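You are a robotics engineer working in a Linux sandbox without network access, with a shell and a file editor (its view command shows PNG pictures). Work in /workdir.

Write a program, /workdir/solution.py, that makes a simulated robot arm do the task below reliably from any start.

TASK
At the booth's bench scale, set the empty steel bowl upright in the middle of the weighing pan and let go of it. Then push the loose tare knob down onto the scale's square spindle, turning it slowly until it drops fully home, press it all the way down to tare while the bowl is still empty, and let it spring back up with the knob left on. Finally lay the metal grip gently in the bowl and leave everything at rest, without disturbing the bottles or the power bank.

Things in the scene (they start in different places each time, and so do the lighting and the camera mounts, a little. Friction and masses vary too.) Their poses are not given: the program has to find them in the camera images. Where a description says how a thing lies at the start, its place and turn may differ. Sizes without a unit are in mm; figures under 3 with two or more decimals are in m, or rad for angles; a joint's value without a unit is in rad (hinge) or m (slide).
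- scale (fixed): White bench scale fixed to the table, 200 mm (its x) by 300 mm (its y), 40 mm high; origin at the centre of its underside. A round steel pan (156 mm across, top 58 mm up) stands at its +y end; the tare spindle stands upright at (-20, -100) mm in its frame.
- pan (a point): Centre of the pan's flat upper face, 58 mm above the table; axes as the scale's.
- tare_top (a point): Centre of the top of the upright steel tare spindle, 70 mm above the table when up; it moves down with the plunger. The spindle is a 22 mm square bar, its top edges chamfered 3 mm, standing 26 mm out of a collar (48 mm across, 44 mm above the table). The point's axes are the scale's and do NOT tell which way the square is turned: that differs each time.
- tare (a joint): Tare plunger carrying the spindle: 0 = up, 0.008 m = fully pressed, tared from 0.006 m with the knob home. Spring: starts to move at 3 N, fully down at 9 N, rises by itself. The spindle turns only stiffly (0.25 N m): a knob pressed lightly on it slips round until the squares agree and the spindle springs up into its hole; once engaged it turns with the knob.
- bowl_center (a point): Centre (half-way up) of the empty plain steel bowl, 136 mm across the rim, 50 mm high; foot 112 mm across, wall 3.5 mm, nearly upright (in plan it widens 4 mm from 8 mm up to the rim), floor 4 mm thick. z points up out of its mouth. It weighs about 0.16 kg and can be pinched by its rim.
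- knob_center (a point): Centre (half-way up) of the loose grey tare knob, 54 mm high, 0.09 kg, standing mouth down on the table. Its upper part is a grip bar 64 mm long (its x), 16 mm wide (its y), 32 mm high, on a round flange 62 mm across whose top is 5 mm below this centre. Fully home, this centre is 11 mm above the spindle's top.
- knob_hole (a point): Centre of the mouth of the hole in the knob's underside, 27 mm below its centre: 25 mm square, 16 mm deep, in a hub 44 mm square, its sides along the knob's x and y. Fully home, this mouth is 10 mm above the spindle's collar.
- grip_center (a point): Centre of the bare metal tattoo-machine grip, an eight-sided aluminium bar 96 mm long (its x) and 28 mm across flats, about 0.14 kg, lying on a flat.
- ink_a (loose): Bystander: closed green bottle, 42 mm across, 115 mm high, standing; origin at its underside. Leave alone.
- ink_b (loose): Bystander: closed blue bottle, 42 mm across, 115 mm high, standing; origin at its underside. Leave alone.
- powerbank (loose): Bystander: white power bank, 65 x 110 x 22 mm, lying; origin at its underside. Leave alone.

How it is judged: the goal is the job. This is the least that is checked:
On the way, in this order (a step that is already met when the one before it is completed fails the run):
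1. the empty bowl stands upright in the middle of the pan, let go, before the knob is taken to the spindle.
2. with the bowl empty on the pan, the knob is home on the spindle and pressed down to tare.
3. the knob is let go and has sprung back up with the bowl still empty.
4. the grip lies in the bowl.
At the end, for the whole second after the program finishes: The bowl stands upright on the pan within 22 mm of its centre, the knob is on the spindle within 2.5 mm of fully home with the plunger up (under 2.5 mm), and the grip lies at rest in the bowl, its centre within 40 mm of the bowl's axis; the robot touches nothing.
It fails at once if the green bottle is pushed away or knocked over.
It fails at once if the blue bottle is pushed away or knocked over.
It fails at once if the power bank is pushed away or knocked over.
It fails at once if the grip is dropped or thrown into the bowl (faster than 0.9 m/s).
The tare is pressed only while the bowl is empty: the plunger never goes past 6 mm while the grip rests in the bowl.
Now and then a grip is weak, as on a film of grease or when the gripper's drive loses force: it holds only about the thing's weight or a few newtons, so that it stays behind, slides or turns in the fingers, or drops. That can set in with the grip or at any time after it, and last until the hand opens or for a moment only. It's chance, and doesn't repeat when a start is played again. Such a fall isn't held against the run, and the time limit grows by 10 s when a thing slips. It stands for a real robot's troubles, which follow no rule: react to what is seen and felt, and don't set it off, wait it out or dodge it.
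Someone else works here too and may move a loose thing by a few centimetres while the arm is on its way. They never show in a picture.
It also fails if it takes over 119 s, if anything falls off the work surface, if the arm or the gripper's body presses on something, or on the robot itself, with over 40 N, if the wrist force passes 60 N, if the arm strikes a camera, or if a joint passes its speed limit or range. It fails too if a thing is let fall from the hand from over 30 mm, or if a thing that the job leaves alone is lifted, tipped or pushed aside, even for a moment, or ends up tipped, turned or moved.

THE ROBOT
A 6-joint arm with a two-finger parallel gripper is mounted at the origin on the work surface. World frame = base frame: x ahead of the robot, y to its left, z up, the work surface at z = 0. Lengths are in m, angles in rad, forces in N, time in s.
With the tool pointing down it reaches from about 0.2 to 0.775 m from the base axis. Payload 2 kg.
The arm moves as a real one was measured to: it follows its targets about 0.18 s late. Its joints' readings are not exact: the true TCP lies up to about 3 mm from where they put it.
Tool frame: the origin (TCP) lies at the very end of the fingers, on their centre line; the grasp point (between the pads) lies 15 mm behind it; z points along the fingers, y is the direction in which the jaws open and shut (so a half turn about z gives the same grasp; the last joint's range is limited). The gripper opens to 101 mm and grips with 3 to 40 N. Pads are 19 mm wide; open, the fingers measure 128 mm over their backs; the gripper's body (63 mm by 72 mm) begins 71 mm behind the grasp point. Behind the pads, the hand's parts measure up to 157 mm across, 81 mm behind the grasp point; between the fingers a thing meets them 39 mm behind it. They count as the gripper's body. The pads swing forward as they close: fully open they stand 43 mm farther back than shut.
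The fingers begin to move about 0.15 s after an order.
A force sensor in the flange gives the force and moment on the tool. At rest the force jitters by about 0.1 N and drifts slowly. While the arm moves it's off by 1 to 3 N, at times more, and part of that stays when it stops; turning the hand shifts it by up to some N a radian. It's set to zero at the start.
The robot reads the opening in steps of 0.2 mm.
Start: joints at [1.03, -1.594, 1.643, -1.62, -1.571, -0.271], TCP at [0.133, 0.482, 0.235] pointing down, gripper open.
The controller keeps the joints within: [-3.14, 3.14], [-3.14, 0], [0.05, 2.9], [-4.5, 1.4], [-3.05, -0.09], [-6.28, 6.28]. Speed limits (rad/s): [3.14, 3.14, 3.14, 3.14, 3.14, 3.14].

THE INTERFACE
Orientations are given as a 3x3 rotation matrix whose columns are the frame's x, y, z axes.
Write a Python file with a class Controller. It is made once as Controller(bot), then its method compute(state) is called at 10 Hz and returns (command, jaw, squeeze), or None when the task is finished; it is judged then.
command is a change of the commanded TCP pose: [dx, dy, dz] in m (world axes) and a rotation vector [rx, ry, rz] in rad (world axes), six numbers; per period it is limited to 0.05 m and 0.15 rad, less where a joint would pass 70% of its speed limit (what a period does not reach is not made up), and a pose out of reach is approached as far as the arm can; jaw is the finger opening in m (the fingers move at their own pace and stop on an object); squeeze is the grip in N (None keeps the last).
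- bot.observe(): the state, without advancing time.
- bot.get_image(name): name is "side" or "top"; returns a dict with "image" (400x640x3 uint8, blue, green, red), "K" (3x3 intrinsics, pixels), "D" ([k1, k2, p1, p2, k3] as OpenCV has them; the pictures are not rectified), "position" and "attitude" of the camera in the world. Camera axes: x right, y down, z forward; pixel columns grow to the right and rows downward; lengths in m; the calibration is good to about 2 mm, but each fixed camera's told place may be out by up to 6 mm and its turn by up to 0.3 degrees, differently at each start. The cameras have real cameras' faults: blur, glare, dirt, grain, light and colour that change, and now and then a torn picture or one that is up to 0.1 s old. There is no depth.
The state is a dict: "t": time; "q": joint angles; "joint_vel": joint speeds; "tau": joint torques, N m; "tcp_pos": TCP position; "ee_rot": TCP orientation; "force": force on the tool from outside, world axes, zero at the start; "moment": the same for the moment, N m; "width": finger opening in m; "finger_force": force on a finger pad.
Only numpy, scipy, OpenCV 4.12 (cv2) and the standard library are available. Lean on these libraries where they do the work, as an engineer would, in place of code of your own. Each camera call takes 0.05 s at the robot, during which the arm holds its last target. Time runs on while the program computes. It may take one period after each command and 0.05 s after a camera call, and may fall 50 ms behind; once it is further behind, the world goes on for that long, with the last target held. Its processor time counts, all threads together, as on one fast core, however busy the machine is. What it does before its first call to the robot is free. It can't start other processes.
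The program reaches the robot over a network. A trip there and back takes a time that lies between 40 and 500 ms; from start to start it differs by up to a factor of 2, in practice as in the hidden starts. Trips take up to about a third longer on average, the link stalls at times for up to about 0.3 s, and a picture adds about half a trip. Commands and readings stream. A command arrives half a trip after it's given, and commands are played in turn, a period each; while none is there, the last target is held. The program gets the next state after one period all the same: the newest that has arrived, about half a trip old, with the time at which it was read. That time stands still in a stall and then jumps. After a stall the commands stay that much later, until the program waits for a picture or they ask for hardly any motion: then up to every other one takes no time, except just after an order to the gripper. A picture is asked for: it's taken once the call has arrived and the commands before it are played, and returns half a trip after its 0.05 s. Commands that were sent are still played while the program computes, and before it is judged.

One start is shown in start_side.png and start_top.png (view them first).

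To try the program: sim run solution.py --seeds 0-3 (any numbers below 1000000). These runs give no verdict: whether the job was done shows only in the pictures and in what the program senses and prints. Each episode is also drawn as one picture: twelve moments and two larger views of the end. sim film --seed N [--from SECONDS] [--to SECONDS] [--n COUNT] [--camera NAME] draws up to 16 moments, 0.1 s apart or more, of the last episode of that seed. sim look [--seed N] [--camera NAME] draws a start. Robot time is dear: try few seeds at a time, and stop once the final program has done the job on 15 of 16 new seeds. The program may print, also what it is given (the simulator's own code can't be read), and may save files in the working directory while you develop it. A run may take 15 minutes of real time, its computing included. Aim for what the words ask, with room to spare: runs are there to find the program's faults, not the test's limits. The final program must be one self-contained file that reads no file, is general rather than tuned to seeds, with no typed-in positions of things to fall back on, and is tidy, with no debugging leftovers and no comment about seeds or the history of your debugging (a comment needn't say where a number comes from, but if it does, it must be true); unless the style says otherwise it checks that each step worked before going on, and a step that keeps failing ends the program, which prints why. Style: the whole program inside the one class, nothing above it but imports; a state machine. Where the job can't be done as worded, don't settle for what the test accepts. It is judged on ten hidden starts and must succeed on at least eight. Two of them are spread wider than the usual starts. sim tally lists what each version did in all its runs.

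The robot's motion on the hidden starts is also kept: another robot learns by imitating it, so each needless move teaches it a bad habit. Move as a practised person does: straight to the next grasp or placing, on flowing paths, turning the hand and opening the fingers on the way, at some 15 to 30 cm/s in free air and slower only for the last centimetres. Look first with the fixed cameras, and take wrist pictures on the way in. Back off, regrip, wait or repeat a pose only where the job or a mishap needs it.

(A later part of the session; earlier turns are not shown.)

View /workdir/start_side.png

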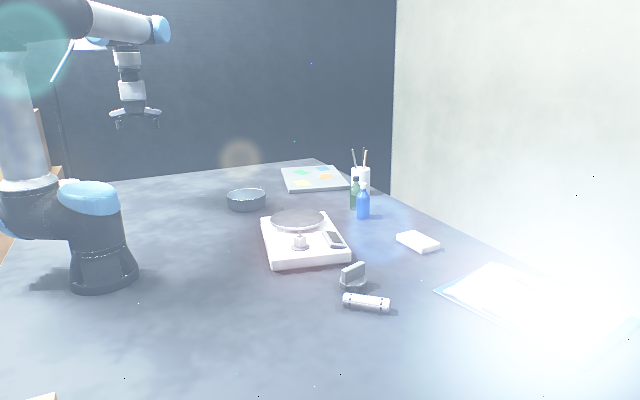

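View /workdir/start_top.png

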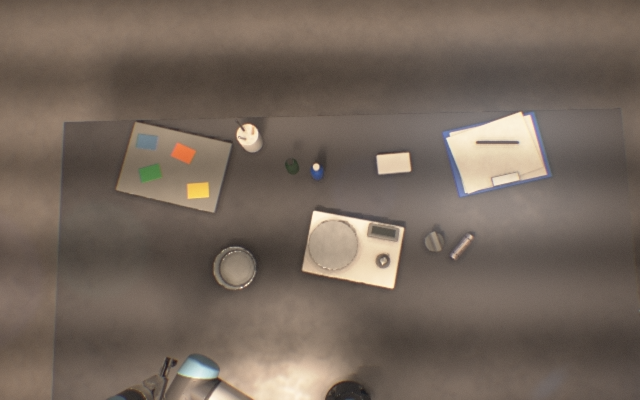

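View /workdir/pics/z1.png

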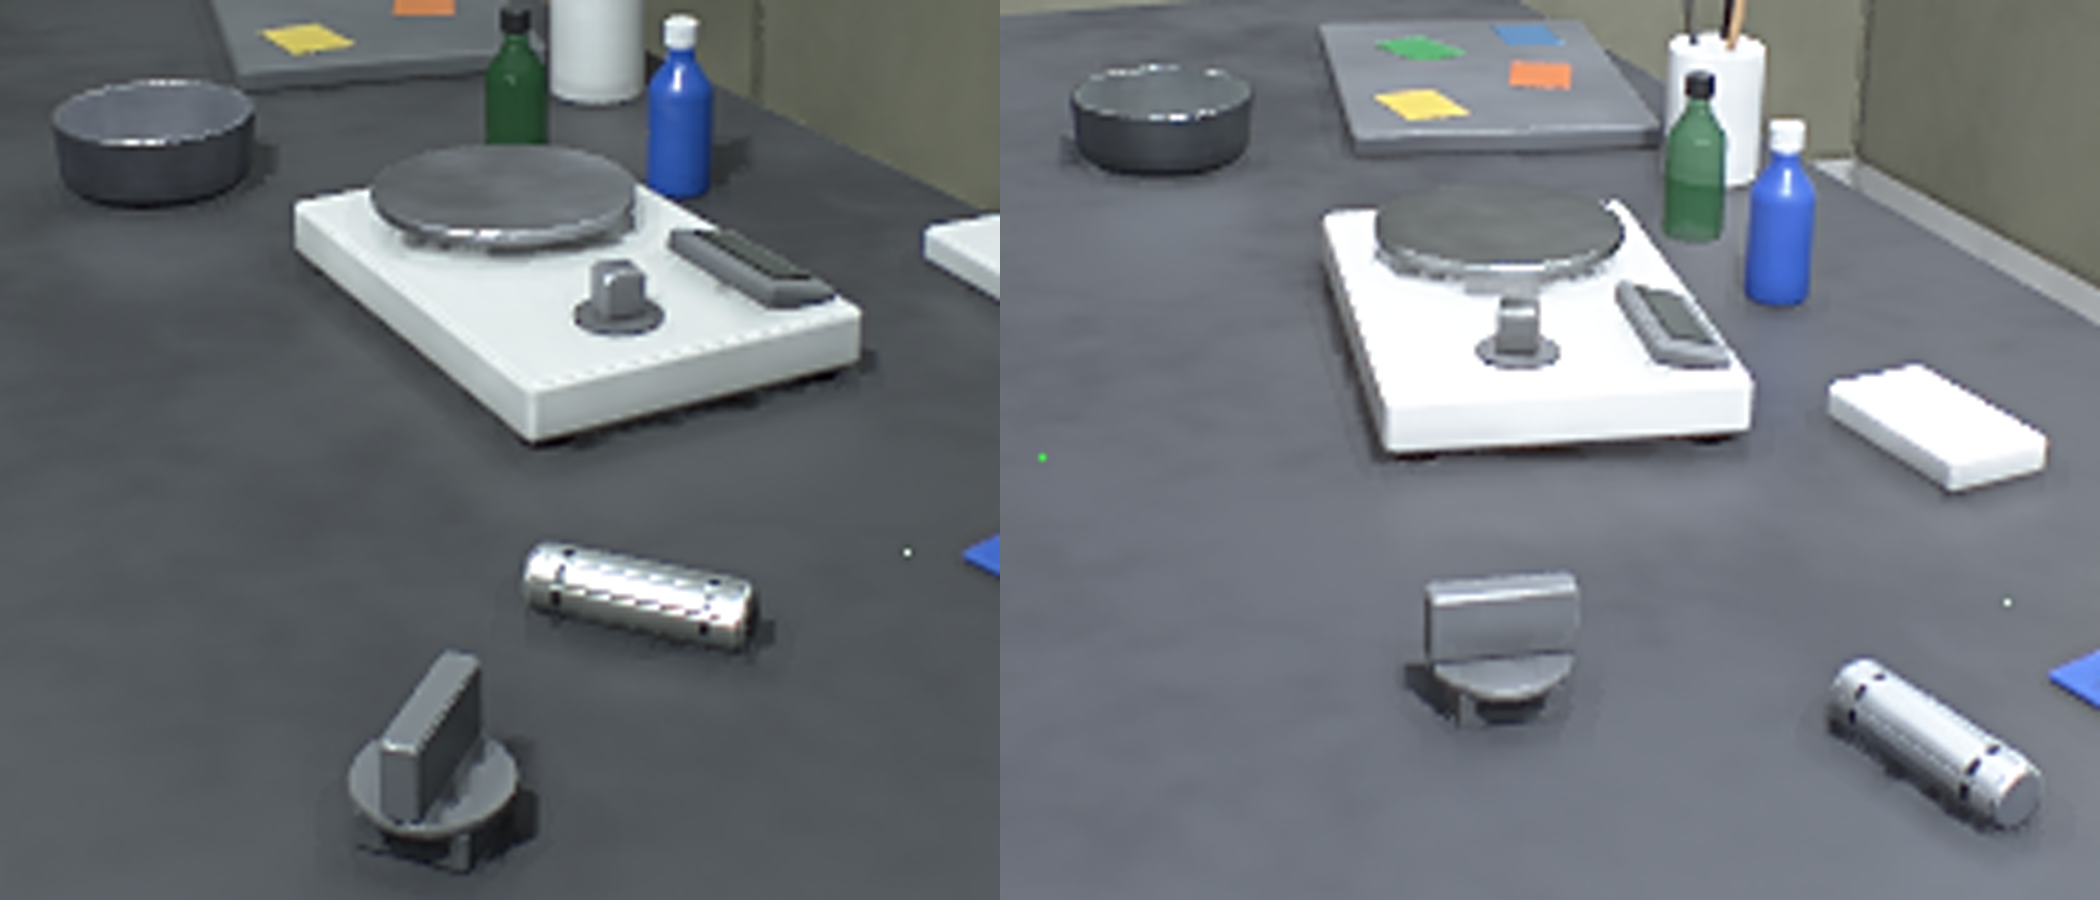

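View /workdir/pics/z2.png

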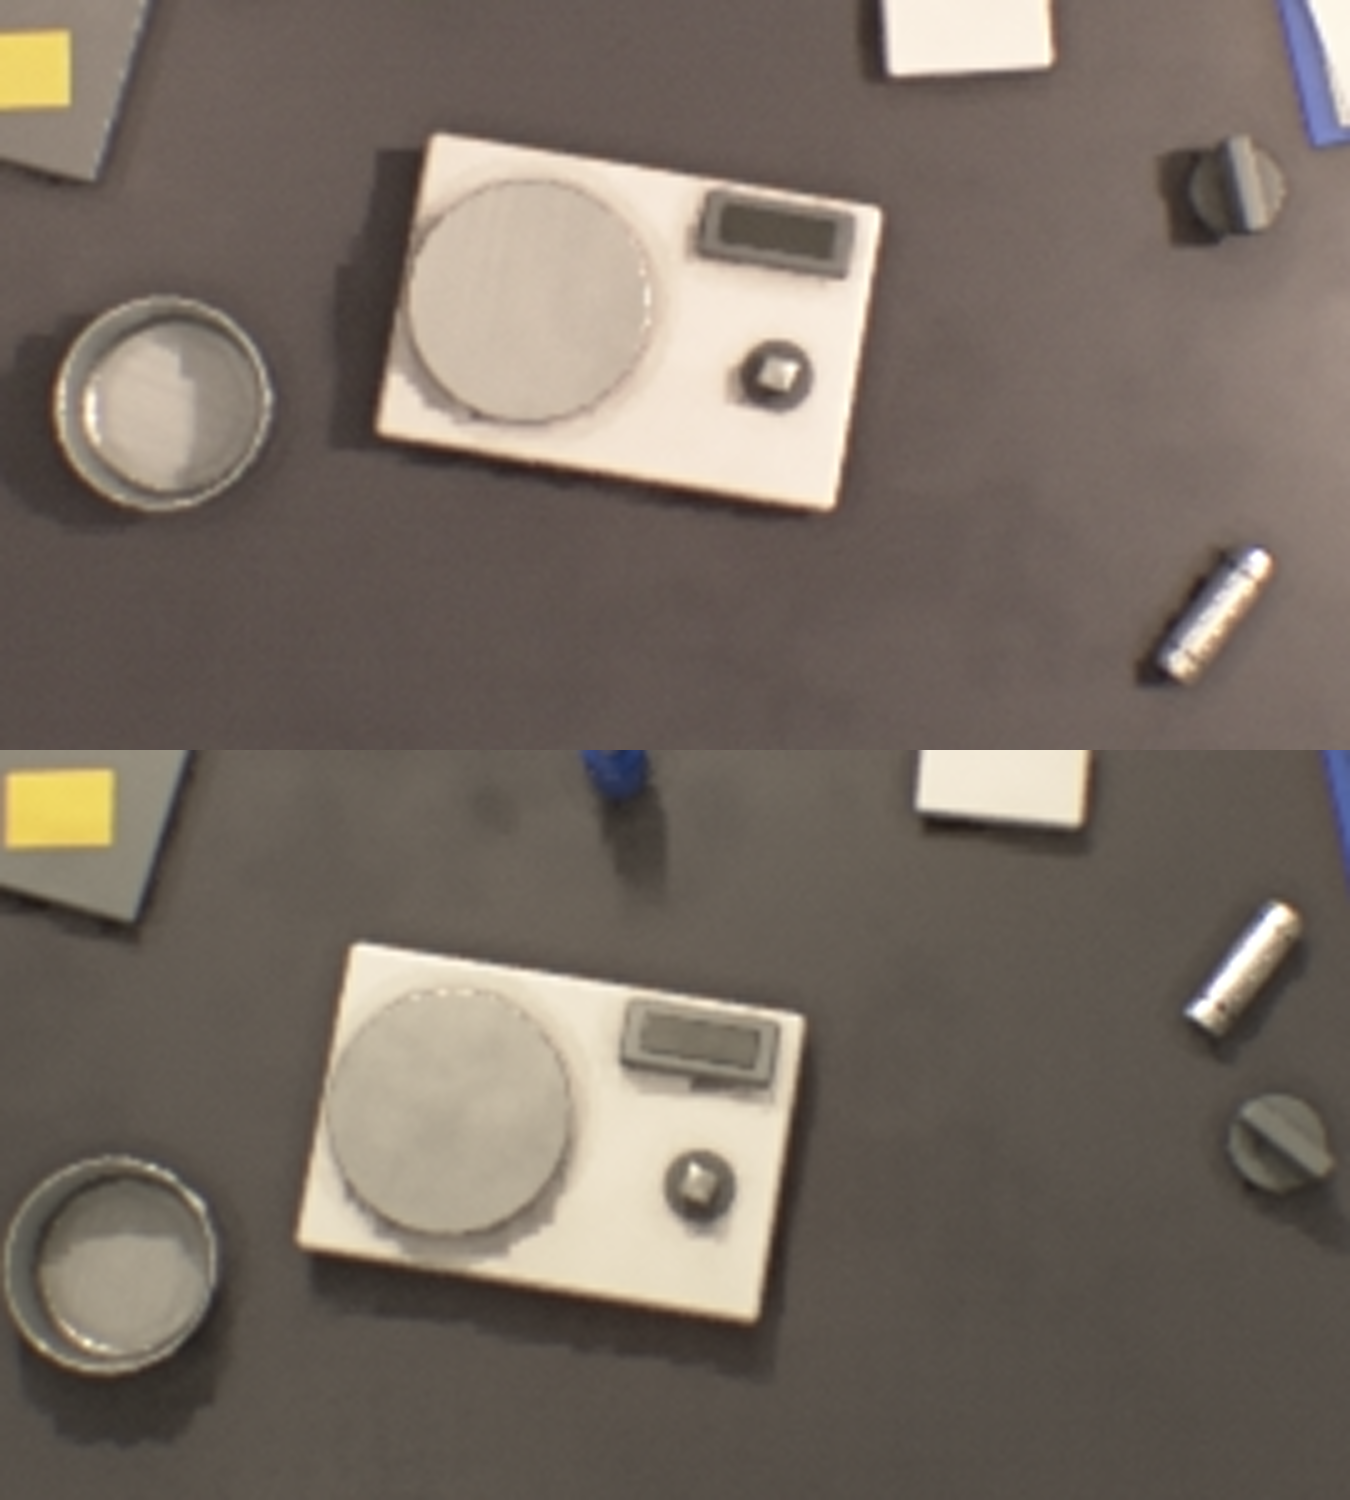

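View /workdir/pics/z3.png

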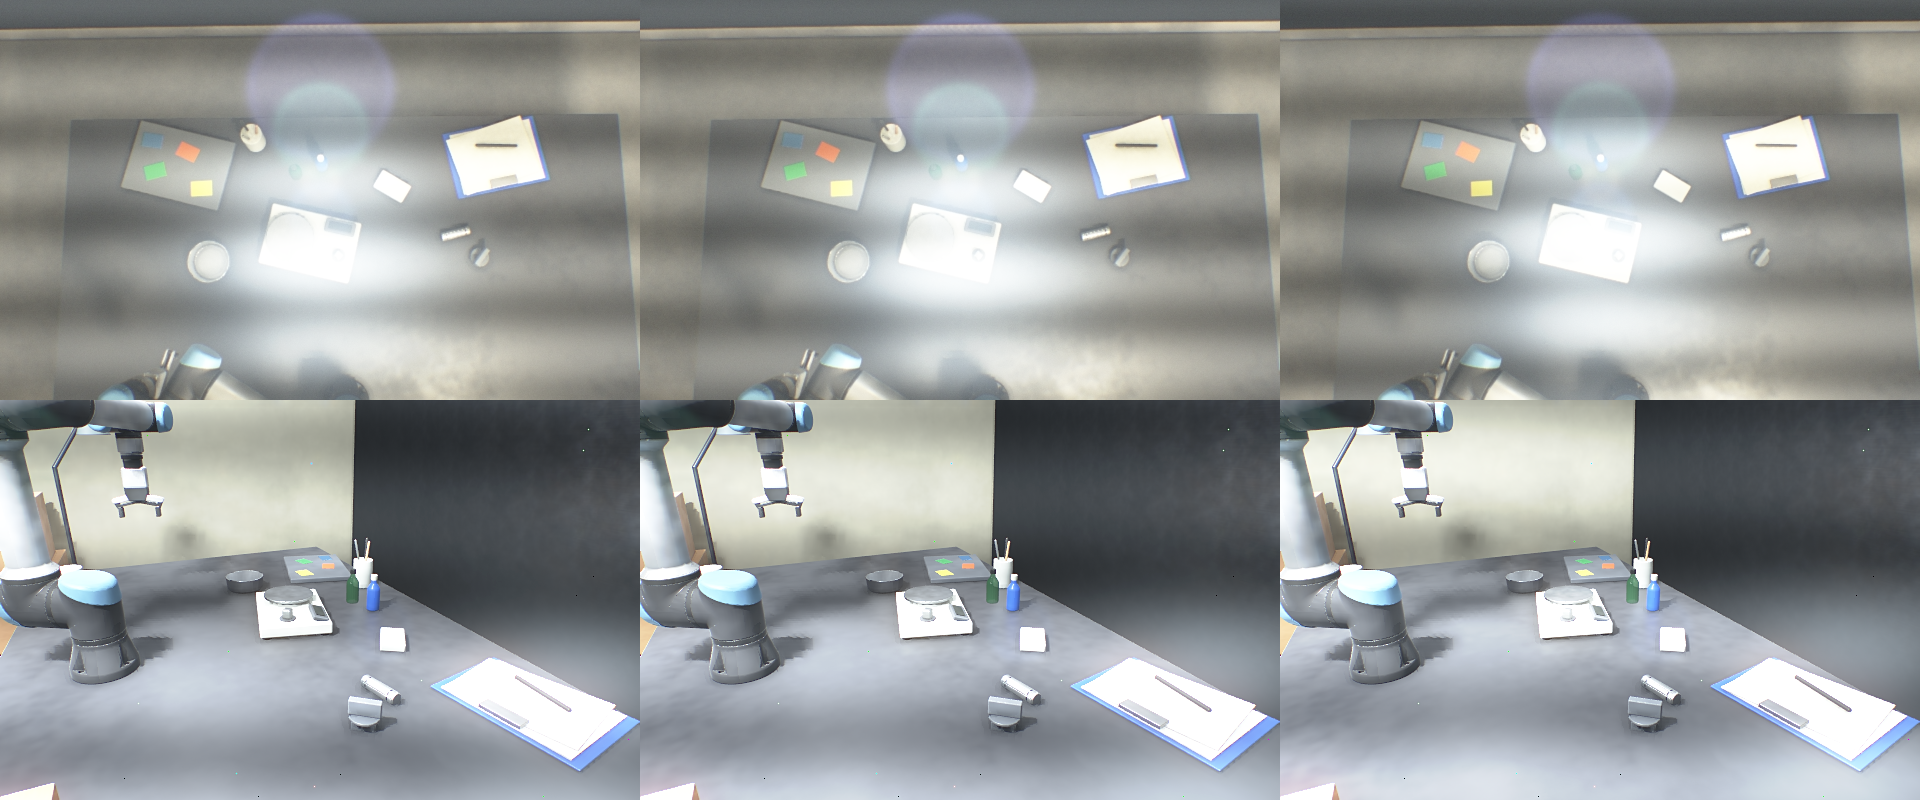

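```bash
cd /workdir; cat > vis.py <<'E'
import numpy as np, cv2
from scipy import fft, ndimage
from scipy.spatial import ConvexHull

class Vision:
    CELL = 0.003
    GRID = (256, 512)
    CORNER = np.array([0.10, -0.768])
    PLAN_Z = 0.04
    PAN = np.array([0.0, 0.065])
    SPINDLE = np.array([-0.02, -0.10])

    def __init__(self):
        box, disc = self._box, self._disc
        a = np.radians(22.5 + 45 * np.arange(8))
        r = 0.014 / np.cos(np.pi / 8)
        bar = np.array([[x, r * np.cos(t), 0.014 + r * np.sin(t)] for x in (-0.048, 0.048) for t in a])
        solids = {
            "scale": [box(0.2, 0.3, 0.006, 0.04), disc(0.078, 0.051, 0.058, self.PAN),
                      disc(0.024, 0.04, 0.044, self.SPINDLE)],
            "bowl": [np.vstack([disc(0.064, 0.006, 0.006), disc(0.068, 0.05, 0.05)])],
            "knob": [box(0.064, 0.016, 0.022, 0.054), disc(0.031, 0.017, 0.022), box(0.044, 0.044, 0, 0.017)],
            "grip": [bar],
        }
        self.models = {n: self._model(s, 0.008 if n == "scale" else 0.004) for n, s in solids.items()}
        turns = {"scale": np.radians(np.arange(0, 360, 4)), "bowl": np.zeros(1),
                 "knob": np.radians(np.arange(0, 180, 15)), "grip": np.radians(np.arange(0, 180, 12))}
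        self.templates = {n: [(a, self._template(n, a)) for a in turns[n]] for n in solids}
        self.shift = {"top": np.zeros(2), "side": np.zeros(2)}
        self.views = {}

    @staticmethod
    def _box(lx, ly, z0, z1):
        return np.array([[x * lx / 2, y * ly / 2, z] for x in (-1, 1) for y in (-1, 1) for z in (z0, z1)])

    @staticmethod
    def _disc(r, z0, z1, at=(0, 0)):
        a = np.linspace(0, 2 * np.pi, 36, endpoint=False)
        return np.array([[at[0] + r * np.cos(t), at[1] + r * np.sin(t), z] for z in {z0, z1} for t in a])

    @staticmethod
    def _rz(a):
        c, s = np.cos(a), np.sin(a)
        return np.array([[c, -s, 0], [s, c, 0], [0, 0, 1]])

    @staticmethod
    def _model(solids, step):
        rows, planes = [], []
        for corners in solids:
            hull = ConvexHull(corners)
            planes.append(np.unique(hull.equations.round(7), axis=0))
            for i, face in enumerate(hull.simplices):
                for k, j in enumerate(hull.neighbors[i]):
                    n1, n2 = hull.equations[[i, j], :3]
                    if j < i or n1 @ n2 > 0.9999:
                        continue
                    a, b = corners[np.delete(face, k)]
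                    n = max(1, round(np.linalg.norm(b - a) / step))
                    rows += [(a + (b - a) * (m + 0.5) / n, (b - a) / n, n1, n2) for m in range(n)]
        return np.array(rows).transpose(1, 0, 2), planes

    def _edges(self, name, pose, eye):
        (p, t, n1, n2), planes = self.models[name]
        ray = (eye - pose[:3]) @ self._rz(pose[3]) - p
        f1, f2 = (n1 * ray).sum(1) > 0, (n2 * ray).sum(1) > 0
        keep = (f1 ^ f2) | (f1 & ((n1 * n2).sum(1) < 0.5))
        p, t, ray = p[keep], t[keep], ray[keep]
        seen = np.ones(len(p), bool)
        for eq in planes:
            rate = ray @ eq[:, :3].T + 1e-12
            hit = -(p @ eq[:, :3].T + eq[:, 3] + 3e-4) / rate
            seen &= np.where(rate < 0, hit, 0).max(1).clip(0) > np.where(rate > 0, hit, 1).min(1)
        return p[seen], t[seen]

    def _template(self, name, yaw):
        p, t = (v @ self._rz(yaw).T for v in self._edges(name, np.array([0, 0, 0, yaw]), np.array([0, 0, 2.0])))
        p = np.vstack([p + t * f for f in (-1 / 3, 0, 1 / 3)])
        along = np.tile(t[:, 1] + 1j * t[:, 0], 3)
        image = np.zeros(self.GRID, np.complex64)
        i, j = np.round(p[:, :2] / self.CELL).astype(int).T
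        np.add.at(image, (i, j), -along ** 2 / (np.abs(along) + 1e-9) / np.abs(along).sum())
        return np.conj(fft.fft2(image))

    @staticmethod
    def _field(gray):
        g = cv2.GaussianBlur(gray, (0, 0), 0.7)
        gx, gy = cv2.Scharr(g, -1, 1, 0, scale=1 / 32), cv2.Scharr(g, -1, 0, 1, scale=1 / 32)
        power = gx * gx + gy * gy
        floor = 4 * np.median(power[::4, ::4]) + 0.3
        norm = cv2.GaussianBlur(power, (0, 0), 2.0) + 0.3 * power + float(floor)
        return np.dstack([(gx * gx - gy * gy) / norm, 2 * gx * gy / norm])

    def take(self, cam, shot):
        gray = cv2.cvtColor(shot["image"], cv2.COLOR_BGR2GRAY).astype(np.float32)
        self.views[cam] = dict(shot, gray=gray, field=self._field(gray))

    def _project(self, cam, points):
        v = self.views[cam]
        c = (points - v["position"]) @ v["attitude"]
        xy = c[..., :2] / c[..., 2:]
        r2 = xy[..., :1] ** 2 + xy[..., 1:] ** 2
        xy = xy * (1 + r2 * (v["D"][0] + r2 * v["D"][1]))
        return xy * v["K"][[0, 1], [0, 1]] + v["K"][:2, 2] + self.shift[cam]

    def _scores(self, name, pose, cam, moves, slides=None):
        p, t = self._edges(name, pose, self.views[cam]["position"])
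        R = self._rz(pose[3])
        p = p @ R.T + pose[:3]
        uv = self._project(cam, p)
        along = (self._project(cam, p + t @ R.T) - uv) @ [1, 1j]
        length = np.abs(along) + 1e-9
        want = -along ** 2 / length / length.sum()
        if slides is None:
            jac = np.array([self._project(cam, p + 1e-3 * e) - uv for e in np.eye(3)]) / 1e-3
            at = uv + np.tensordot(moves, jac, 1)
        else:
            at = uv + slides[:, None]
        f = cv2.remap(self.views[cam]["field"], at.astype(np.float32), None, cv2.INTER_LINEAR)
        return f[..., 0] @ want.real + f[..., 1] @ want.imag

    @staticmethod
    def _lattice(reach, step):
        n = int(round(reach / step))
        return np.mgrid[-n:n + 1, -n:n + 1].reshape(2, -1).T * step

    def _search(self, name, pose, cams, reach, step, turns):
        moves = np.pad(self._lattice(reach, step), ((0, 0), (0, 1)))
        best = (-np.inf, pose)
        for turn in (turns if name != "bowl" else [0]):
            start = pose + [0, 0, 0, turn]
            s = np.mean([self._scores(name, start, c, moves) for c in cams], 0)
            if s.max() > best[0]:
                best = (s.max(), start + np.append(moves[s.argmax()], 0))
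        return best

    def _refine(self, name, pose, cams):
        k = 0.2 if name == "scale" else 1
        for reach, step, turn in ((0.004, 0.001, 0.06), (0.002, 0.0005, 0.025), (0.001, 0.00025, 0.012)):
            score, pose = self._search(name, pose, cams, reach, step, k * turn * np.arange(-2, 3))
        return score, pose

    def _plan(self):
        xy = np.mgrid[:self.GRID[0], :self.GRID[1]].transpose(1, 2, 0) * self.CELL + self.CORNER
        uv = self._project("top", np.dstack([xy, np.full(self.GRID, self.PLAN_Z)])).astype(np.float32)
        f = self._field(cv2.remap(self.views["top"]["gray"], uv, None, cv2.INTER_LINEAR, borderMode=cv2.BORDER_REPLICATE))
        return fft.fft2(f[..., 0] + 1j * f[..., 1]), xy

    def _candidates(self, name, plan, count):
        spectrum, xy = plan
        maps = np.array([fft.ifft2(spectrum * t).real for _, t in self.templates[name]])
        top = maps.max(0)
        r = np.linalg.norm(xy, axis=2)
        peaks = np.argwhere((top == cv2.dilate(top, np.ones((11, 11)))) & (r > 0.2) & (r < 0.8))
        peaks = peaks[np.argsort(-top[tuple(peaks.T)])[:count]]
        return [(top[i,j],np.array([*xy[i, j], 0, self.templates[name][maps[:, i, j].argmax()][0]])) for i, j in peaks]

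    def _align(self, cam, name, pose, reach):
        for r, step in ((reach, 1), (1, 0.1)):
            slides = self._lattice(r, step)
            s = self._scores(name, pose, cam, None, slides)
            self.shift[cam] = self.shift[cam] + slides[s.argmax()]
        return s.max()
E
cat > t1.py <<'E'
import pickle,glob,time,sys,numpy as np,cv2
from vis import Vision
cv2.setNumThreads(1)
np.set_printoptions(precision=3,suppress=True,linewidth=200)
V=Vision(); out={'top':[],'side':[]}; res=[]
def draw(V,cam,poses,f=3):
    im=cv2.resize(V.views[cam]['image'],None,fx=f,fy=f,interpolation=cv2.INTER_CUBIC)
    for n,pose in poses.items():
        p,t=V._edges(n,pose,V.views[cam]['position'])
        for u in V._project(cam,p@V._rz(pose[3]).T+pose[:3]):
            cv2.circle(im,tuple(np.round((u+.5)*f-.5).astype(int)),1,(0,0,255),-1)
    return im
for fn in sorted(glob.glob('data/s*.pkl')):
    st,ims=pickle.load(open(fn,'rb'))
    t0=time.process_time()
    V.shift={"top": np.zeros(2), "side": np.zeros(2)}
    for c in ims: V.take(c,ims[c][0])
    plan=V._plan(); poses={}
    cs=V._candidates('scale',plan,2)
    s,p=V._refine('scale',cs[0][1],['top']); s2=V._align('side','scale',p,9); poses['scale']=p
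    line=f"{fn[-7:-4]} scale {cs[0][0]:.2f}/{cs[1][0]:.2f} {s:.2f} {s2:.2f} {p} sh {V.shift['side']}"
    for n in ('bowl','knob','grip'):
        cs=V._candidates(n,plan,8)
        r=[V._search(n,c,['top','side'],0.012,0.002,[-.25,-.12,0,.12,.25]) for _,c in cs]
        o=np.argsort([-x[0] for x in r])
        s,p=V._refine(n,r[o[0]][1],['top','side']); poses[n]=p
        line+=f" | {n} #{o[0]} {s:.2f}/{r[o[1]][0]:.2f} {p[[0,1,3]]}"
    print(line,'%.2fs'%(time.process_time()-t0)); res.append((poses,V.shift['side']))
    out['top'].append(draw(V,'top',poses)[180*3:330*3,160*3:510*3]);out['side'].append(draw(V,'side',poses)[160*3:350*3,190*3:440*3])
pickle.dump(res,open('res.pkl','wb'))
for k in range(2):
  cv2.imwrite(f'pics/o_top{k}.png',np.vstack([np.hstack(out['top'][i:i+2]) for i in range(k*8,k*8+8,2)]))
  cv2.imwrite(f'pics/o_side{k}.png',np.vstack([np.hstack(out['side'][i:i+3]) for i in range(k*9,k*9+9,3)]))
E
OMP_NUM_THREADS=1 OPENBLAS_NUM_THREADS=1 python3 t1.py
```

```text
000 scale 0.90/0.41 1.00 0.57 [0.57  0.152 0.    0.226] sh [4.2 2. ] | bowl #0 0.68/0.52 [0.474 0.4   0.   ] | knob #0 0.48/0.28 [ 0.397 -0.263  0.572] | grip #2 0.57/0.44 [0.551 0.008 0.209] 0.60s
001 scale 0.94/0.47 1.13 0.68 [ 0.575 -0.042  0.     6.045] sh [-0.9  1.6] | bowl #0 0.91/0.49 [0.523 0.481 0.   ] | knob #0 0.75/0.27 [ 0.53  -0.318 -0.073] | grip #5 0.65/0.58 [ 0.368 -0.24   1.526] 0.57s
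002 scale 0.99/0.47 1.11 0.72 [0.524 0.095 0.    6.079] sh [-2.3  0. ] | bowl #0 0.84/0.37 [0.517 0.378 0.   ] | knob #0 0.81/0.35 [ 0.557 -0.346  1.127] | grip #0 0.71/0.48 [ 0.414 -0.25   2.232] 0.55s
003 scale 1.06/0.47 1.05 0.68 [0.494 0.126 0.    6.074] sh [ 0.2 -0.4] | bowl #0 0.78/0.43 [0.506 0.389 0.   ] | knob #0 0.60/0.31 [ 0.457 -0.265  1.18 ] | grip #0 0.60/0.48 [0.416 0.005 2.92 ] 0.54s
004 scale 0.90/0.42 1.10 0.68 [0.58  0.078 0.    0.038] sh [-0.2  1.6] | bowl #0 0.79/0.55 [0.427 0.428 0.   ] | knob #0 0.73/0.33 [ 0.628 -0.262  2.595] | grip #5 0.54/0.53 [ 0.51  -0.089  0.013] 0.57s
005 scale 0.92/0.43 1.11 0.55 [0.605 0.031 0.    6.173] sh [ 1.3 -0.1] | bowl #0 0.86/0.43 [0.54  0.328 0.   ] | knob #0 0.83/0.26 [ 0.363 -0.381  1.522] | grip #2 0.53/0.50 [ 0.54  -0.128 -0.095] 0.55s
006 scale 0.96/0.46 1.02 0.67 [0.611 0.11  0.    6.232] sh [ 1.2 -0.9] | bowl #0 0.83/0.34 [0.436 0.476 0.   ] | knob #0 0.54/0.28 [ 0.49  -0.301  1.177] | grip #5 0.48/0.44 [0.669 0.426 2.897] 0.45s
007 scale 1.08/0.51 1.10 0.58 [0.639 0.107 0.    0.149] sh [0.2 0.4] | bowl #0 0.85/0.41 [0.523 0.456 0.   ] | knob #0 0.68/0.35 [ 0.322 -0.403  2.047] | grip #5 0.54/0.52 [ 0.515 -0.347  2.412] 0.39s
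008 scale 1.05/0.47 1.13 0.70 [0.493 0.14  0.    6.146] sh [-2.2  0.3] | bowl #0 0.86/0.49 [0.399 0.417 0.   ] | knob #0 0.70/0.39 [ 0.499 -0.328  0.926] | grip #6 0.60/0.55 [0.423 0.013 3.005] 0.41s
009 scale 1.04/0.44 1.06 0.63 [ 0.636 -0.102  0.     0.142] sh [-5.3  1.8] | bowl #0 0.86/0.47 [0.444 0.516 0.   ] | knob #0 0.75/0.35 [ 0.534 -0.349  2.343] | grip #3 0.47/0.42 [ 0.536 -0.013  1.664] 0.43s
010 scale 0.57/0.30 0.63 0.73 [0.501 0.111 0.    6.052] sh [ 2.7 -1. ] | bowl #0 0.95/0.31 [0.442 0.441 0.   ] | knob #0 0.53/0.31 [ 0.453 -0.442  2.526] | grip #2 0.60/0.57 [ 0.678 -0.148  1.035] 0.38s
011 scale 0.89/0.47 1.08 0.62 [0.602 0.071 0.    6.11 ] sh [-0.2 -0.9] | bowl #0 0.81/0.42 [0.356 0.33  0.   ] | knob #0 0.81/0.31 [ 0.573 -0.309  2.559] | grip #2 0.58/0.55 [0.673 0.431 2.897] 0.36s
012 scale 0.92/0.46 1.06 0.72 [ 0.564 -0.04   0.     6.161] sh [-3.2  1. ] | bowl #0 0.89/0.54 [0.489 0.283 0.   ] | knob #0 0.71/0.29 [ 0.644 -0.271  2.331] | grip #0 0.48/0.43 [ 0.631 -0.134  1.466] 0.50s
013 scale 0.96/0.43 1.08 0.71 [0.536 0.072 0.    6.117] sh [-3.7 -0.3] | bowl #0 0.98/0.43 [0.48  0.371 0.   ] | knob #0 0.61/0.28 [ 0.626 -0.328  0.227] | grip #2 0.57/0.50 [ 0.466 -0.053  2.945] 0.52s
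014 scale 1.07/0.44 1.11 0.60 [0.547 0.064 0.    6.204] sh [-0.8 -1.7] | bowl #0 0.83/0.40 [0.459 0.363 0.   ] | knob #0 0.76/0.23 [ 0.586 -0.266  1.918] | grip #7 0.58/0.45 [0.671 0.42  2.885] 0.56s
015 scale 1.05/0.59 1.14 0.73 [0.513 0.041 0.    6.055] sh [0.7 3. ] | bowl #0 0.78/0.56 [0.386 0.323 0.   ] | knob #0 0.62/0.29 [ 0.579 -0.26   2.021] | grip #3 0.63/0.56 [ 0.433 -0.081  2.897] 0.48s
016 scale 0.86/0.43 1.09 0.70 [ 0.615 -0.067  0.     0.178] sh [1.6 2.3] | bowl #0 0.91/0.54 [0.542 0.318 0.   ] | knob #0 0.63/0.33 [ 0.536 -0.315  1.606] | grip #0 0.59/0.51 [0.513 0.016 1.723] 0.53s
017 scale 1.10/0.46 1.13 0.55 [0.565 0.044 0.    6.223] sh [2.8 1.1] | bowl #0 0.74/0.55 [0.404 0.408 0.   ] | knob #0 0.72/0.34 [ 0.515 -0.36   2.533] | grip #7 0.57/0.49 [0.665 0.438 2.885] 0.46s
018 scale 0.97/0.41 1.09 0.67 [ 0.628 -0.068  0.     0.019] sh [0.2 1.2] | bowl #0 1.07/0.48 [0.5   0.262 0.   ] | knob #0 0.55/0.32 [ 0.366 -0.457  0.762] | grip #0 0.64/0.54 [ 0.5   -0.375  2.279] 0.42s
019 scale 1.07/0.47 1.06 0.66 [0.592 0.044 0.    6.069] sh [-1.2 -0.8] | bowl #0 0.82/0.40 [0.493 0.484 0.   ] | knob #0 0.47/0.30 [ 0.434 -0.305  2.988] | grip #0 0.62/0.48 [ 0.516 -0.076  2.897] 0.39s
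020 scale 1.03/0.49 1.01 0.70 [ 0.582 -0.031  0.     6.079] sh [0.6 0.1] | bowl #0 0.88/0.35 [0.571 0.297 0.   ] | knob #0 0.75/0.30 [ 0.458 -0.444  1.284] | grip #3 0.65/0.54 [ 0.521 -0.342  1.885] 0.48s
021 scale 1.15/0.57 1.17 0.60 [0.666 0.083 0.    6.074] sh [-1.1  3.8] | bowl #0 0.79/0.57 [0.462 0.3   0.   ] | knob #0 0.54/0.36 [ 0.521 -0.439  2.428] | grip #0 0.53/0.47 [ 0.588 -0.04   2.907] 0.51s
022 scale 1.04/0.40 1.09 0.76 [0.545 0.025 0.    0.07 ] sh [-0.3 -0.5] | bowl #0 0.79/0.43 [0.51 0.3  0.  ] | knob #0 0.77/0.29 [ 0.657 -0.258  2.725] | grip #3 0.56/0.52 [0.426 0.017 1.639] 0.40s
023 scale 0.99/0.50 1.05 0.70 [0.667 0.017 0.    6.081] sh [-2.3  2.3] | bowl #0 0.88/0.61 [0.436 0.351 0.   ] | knob #0 0.74/0.36 [ 0.402 -0.314  2.654] | grip #3 0.65/0.63 [ 0.592 -0.107  2.932] 0.46s
```

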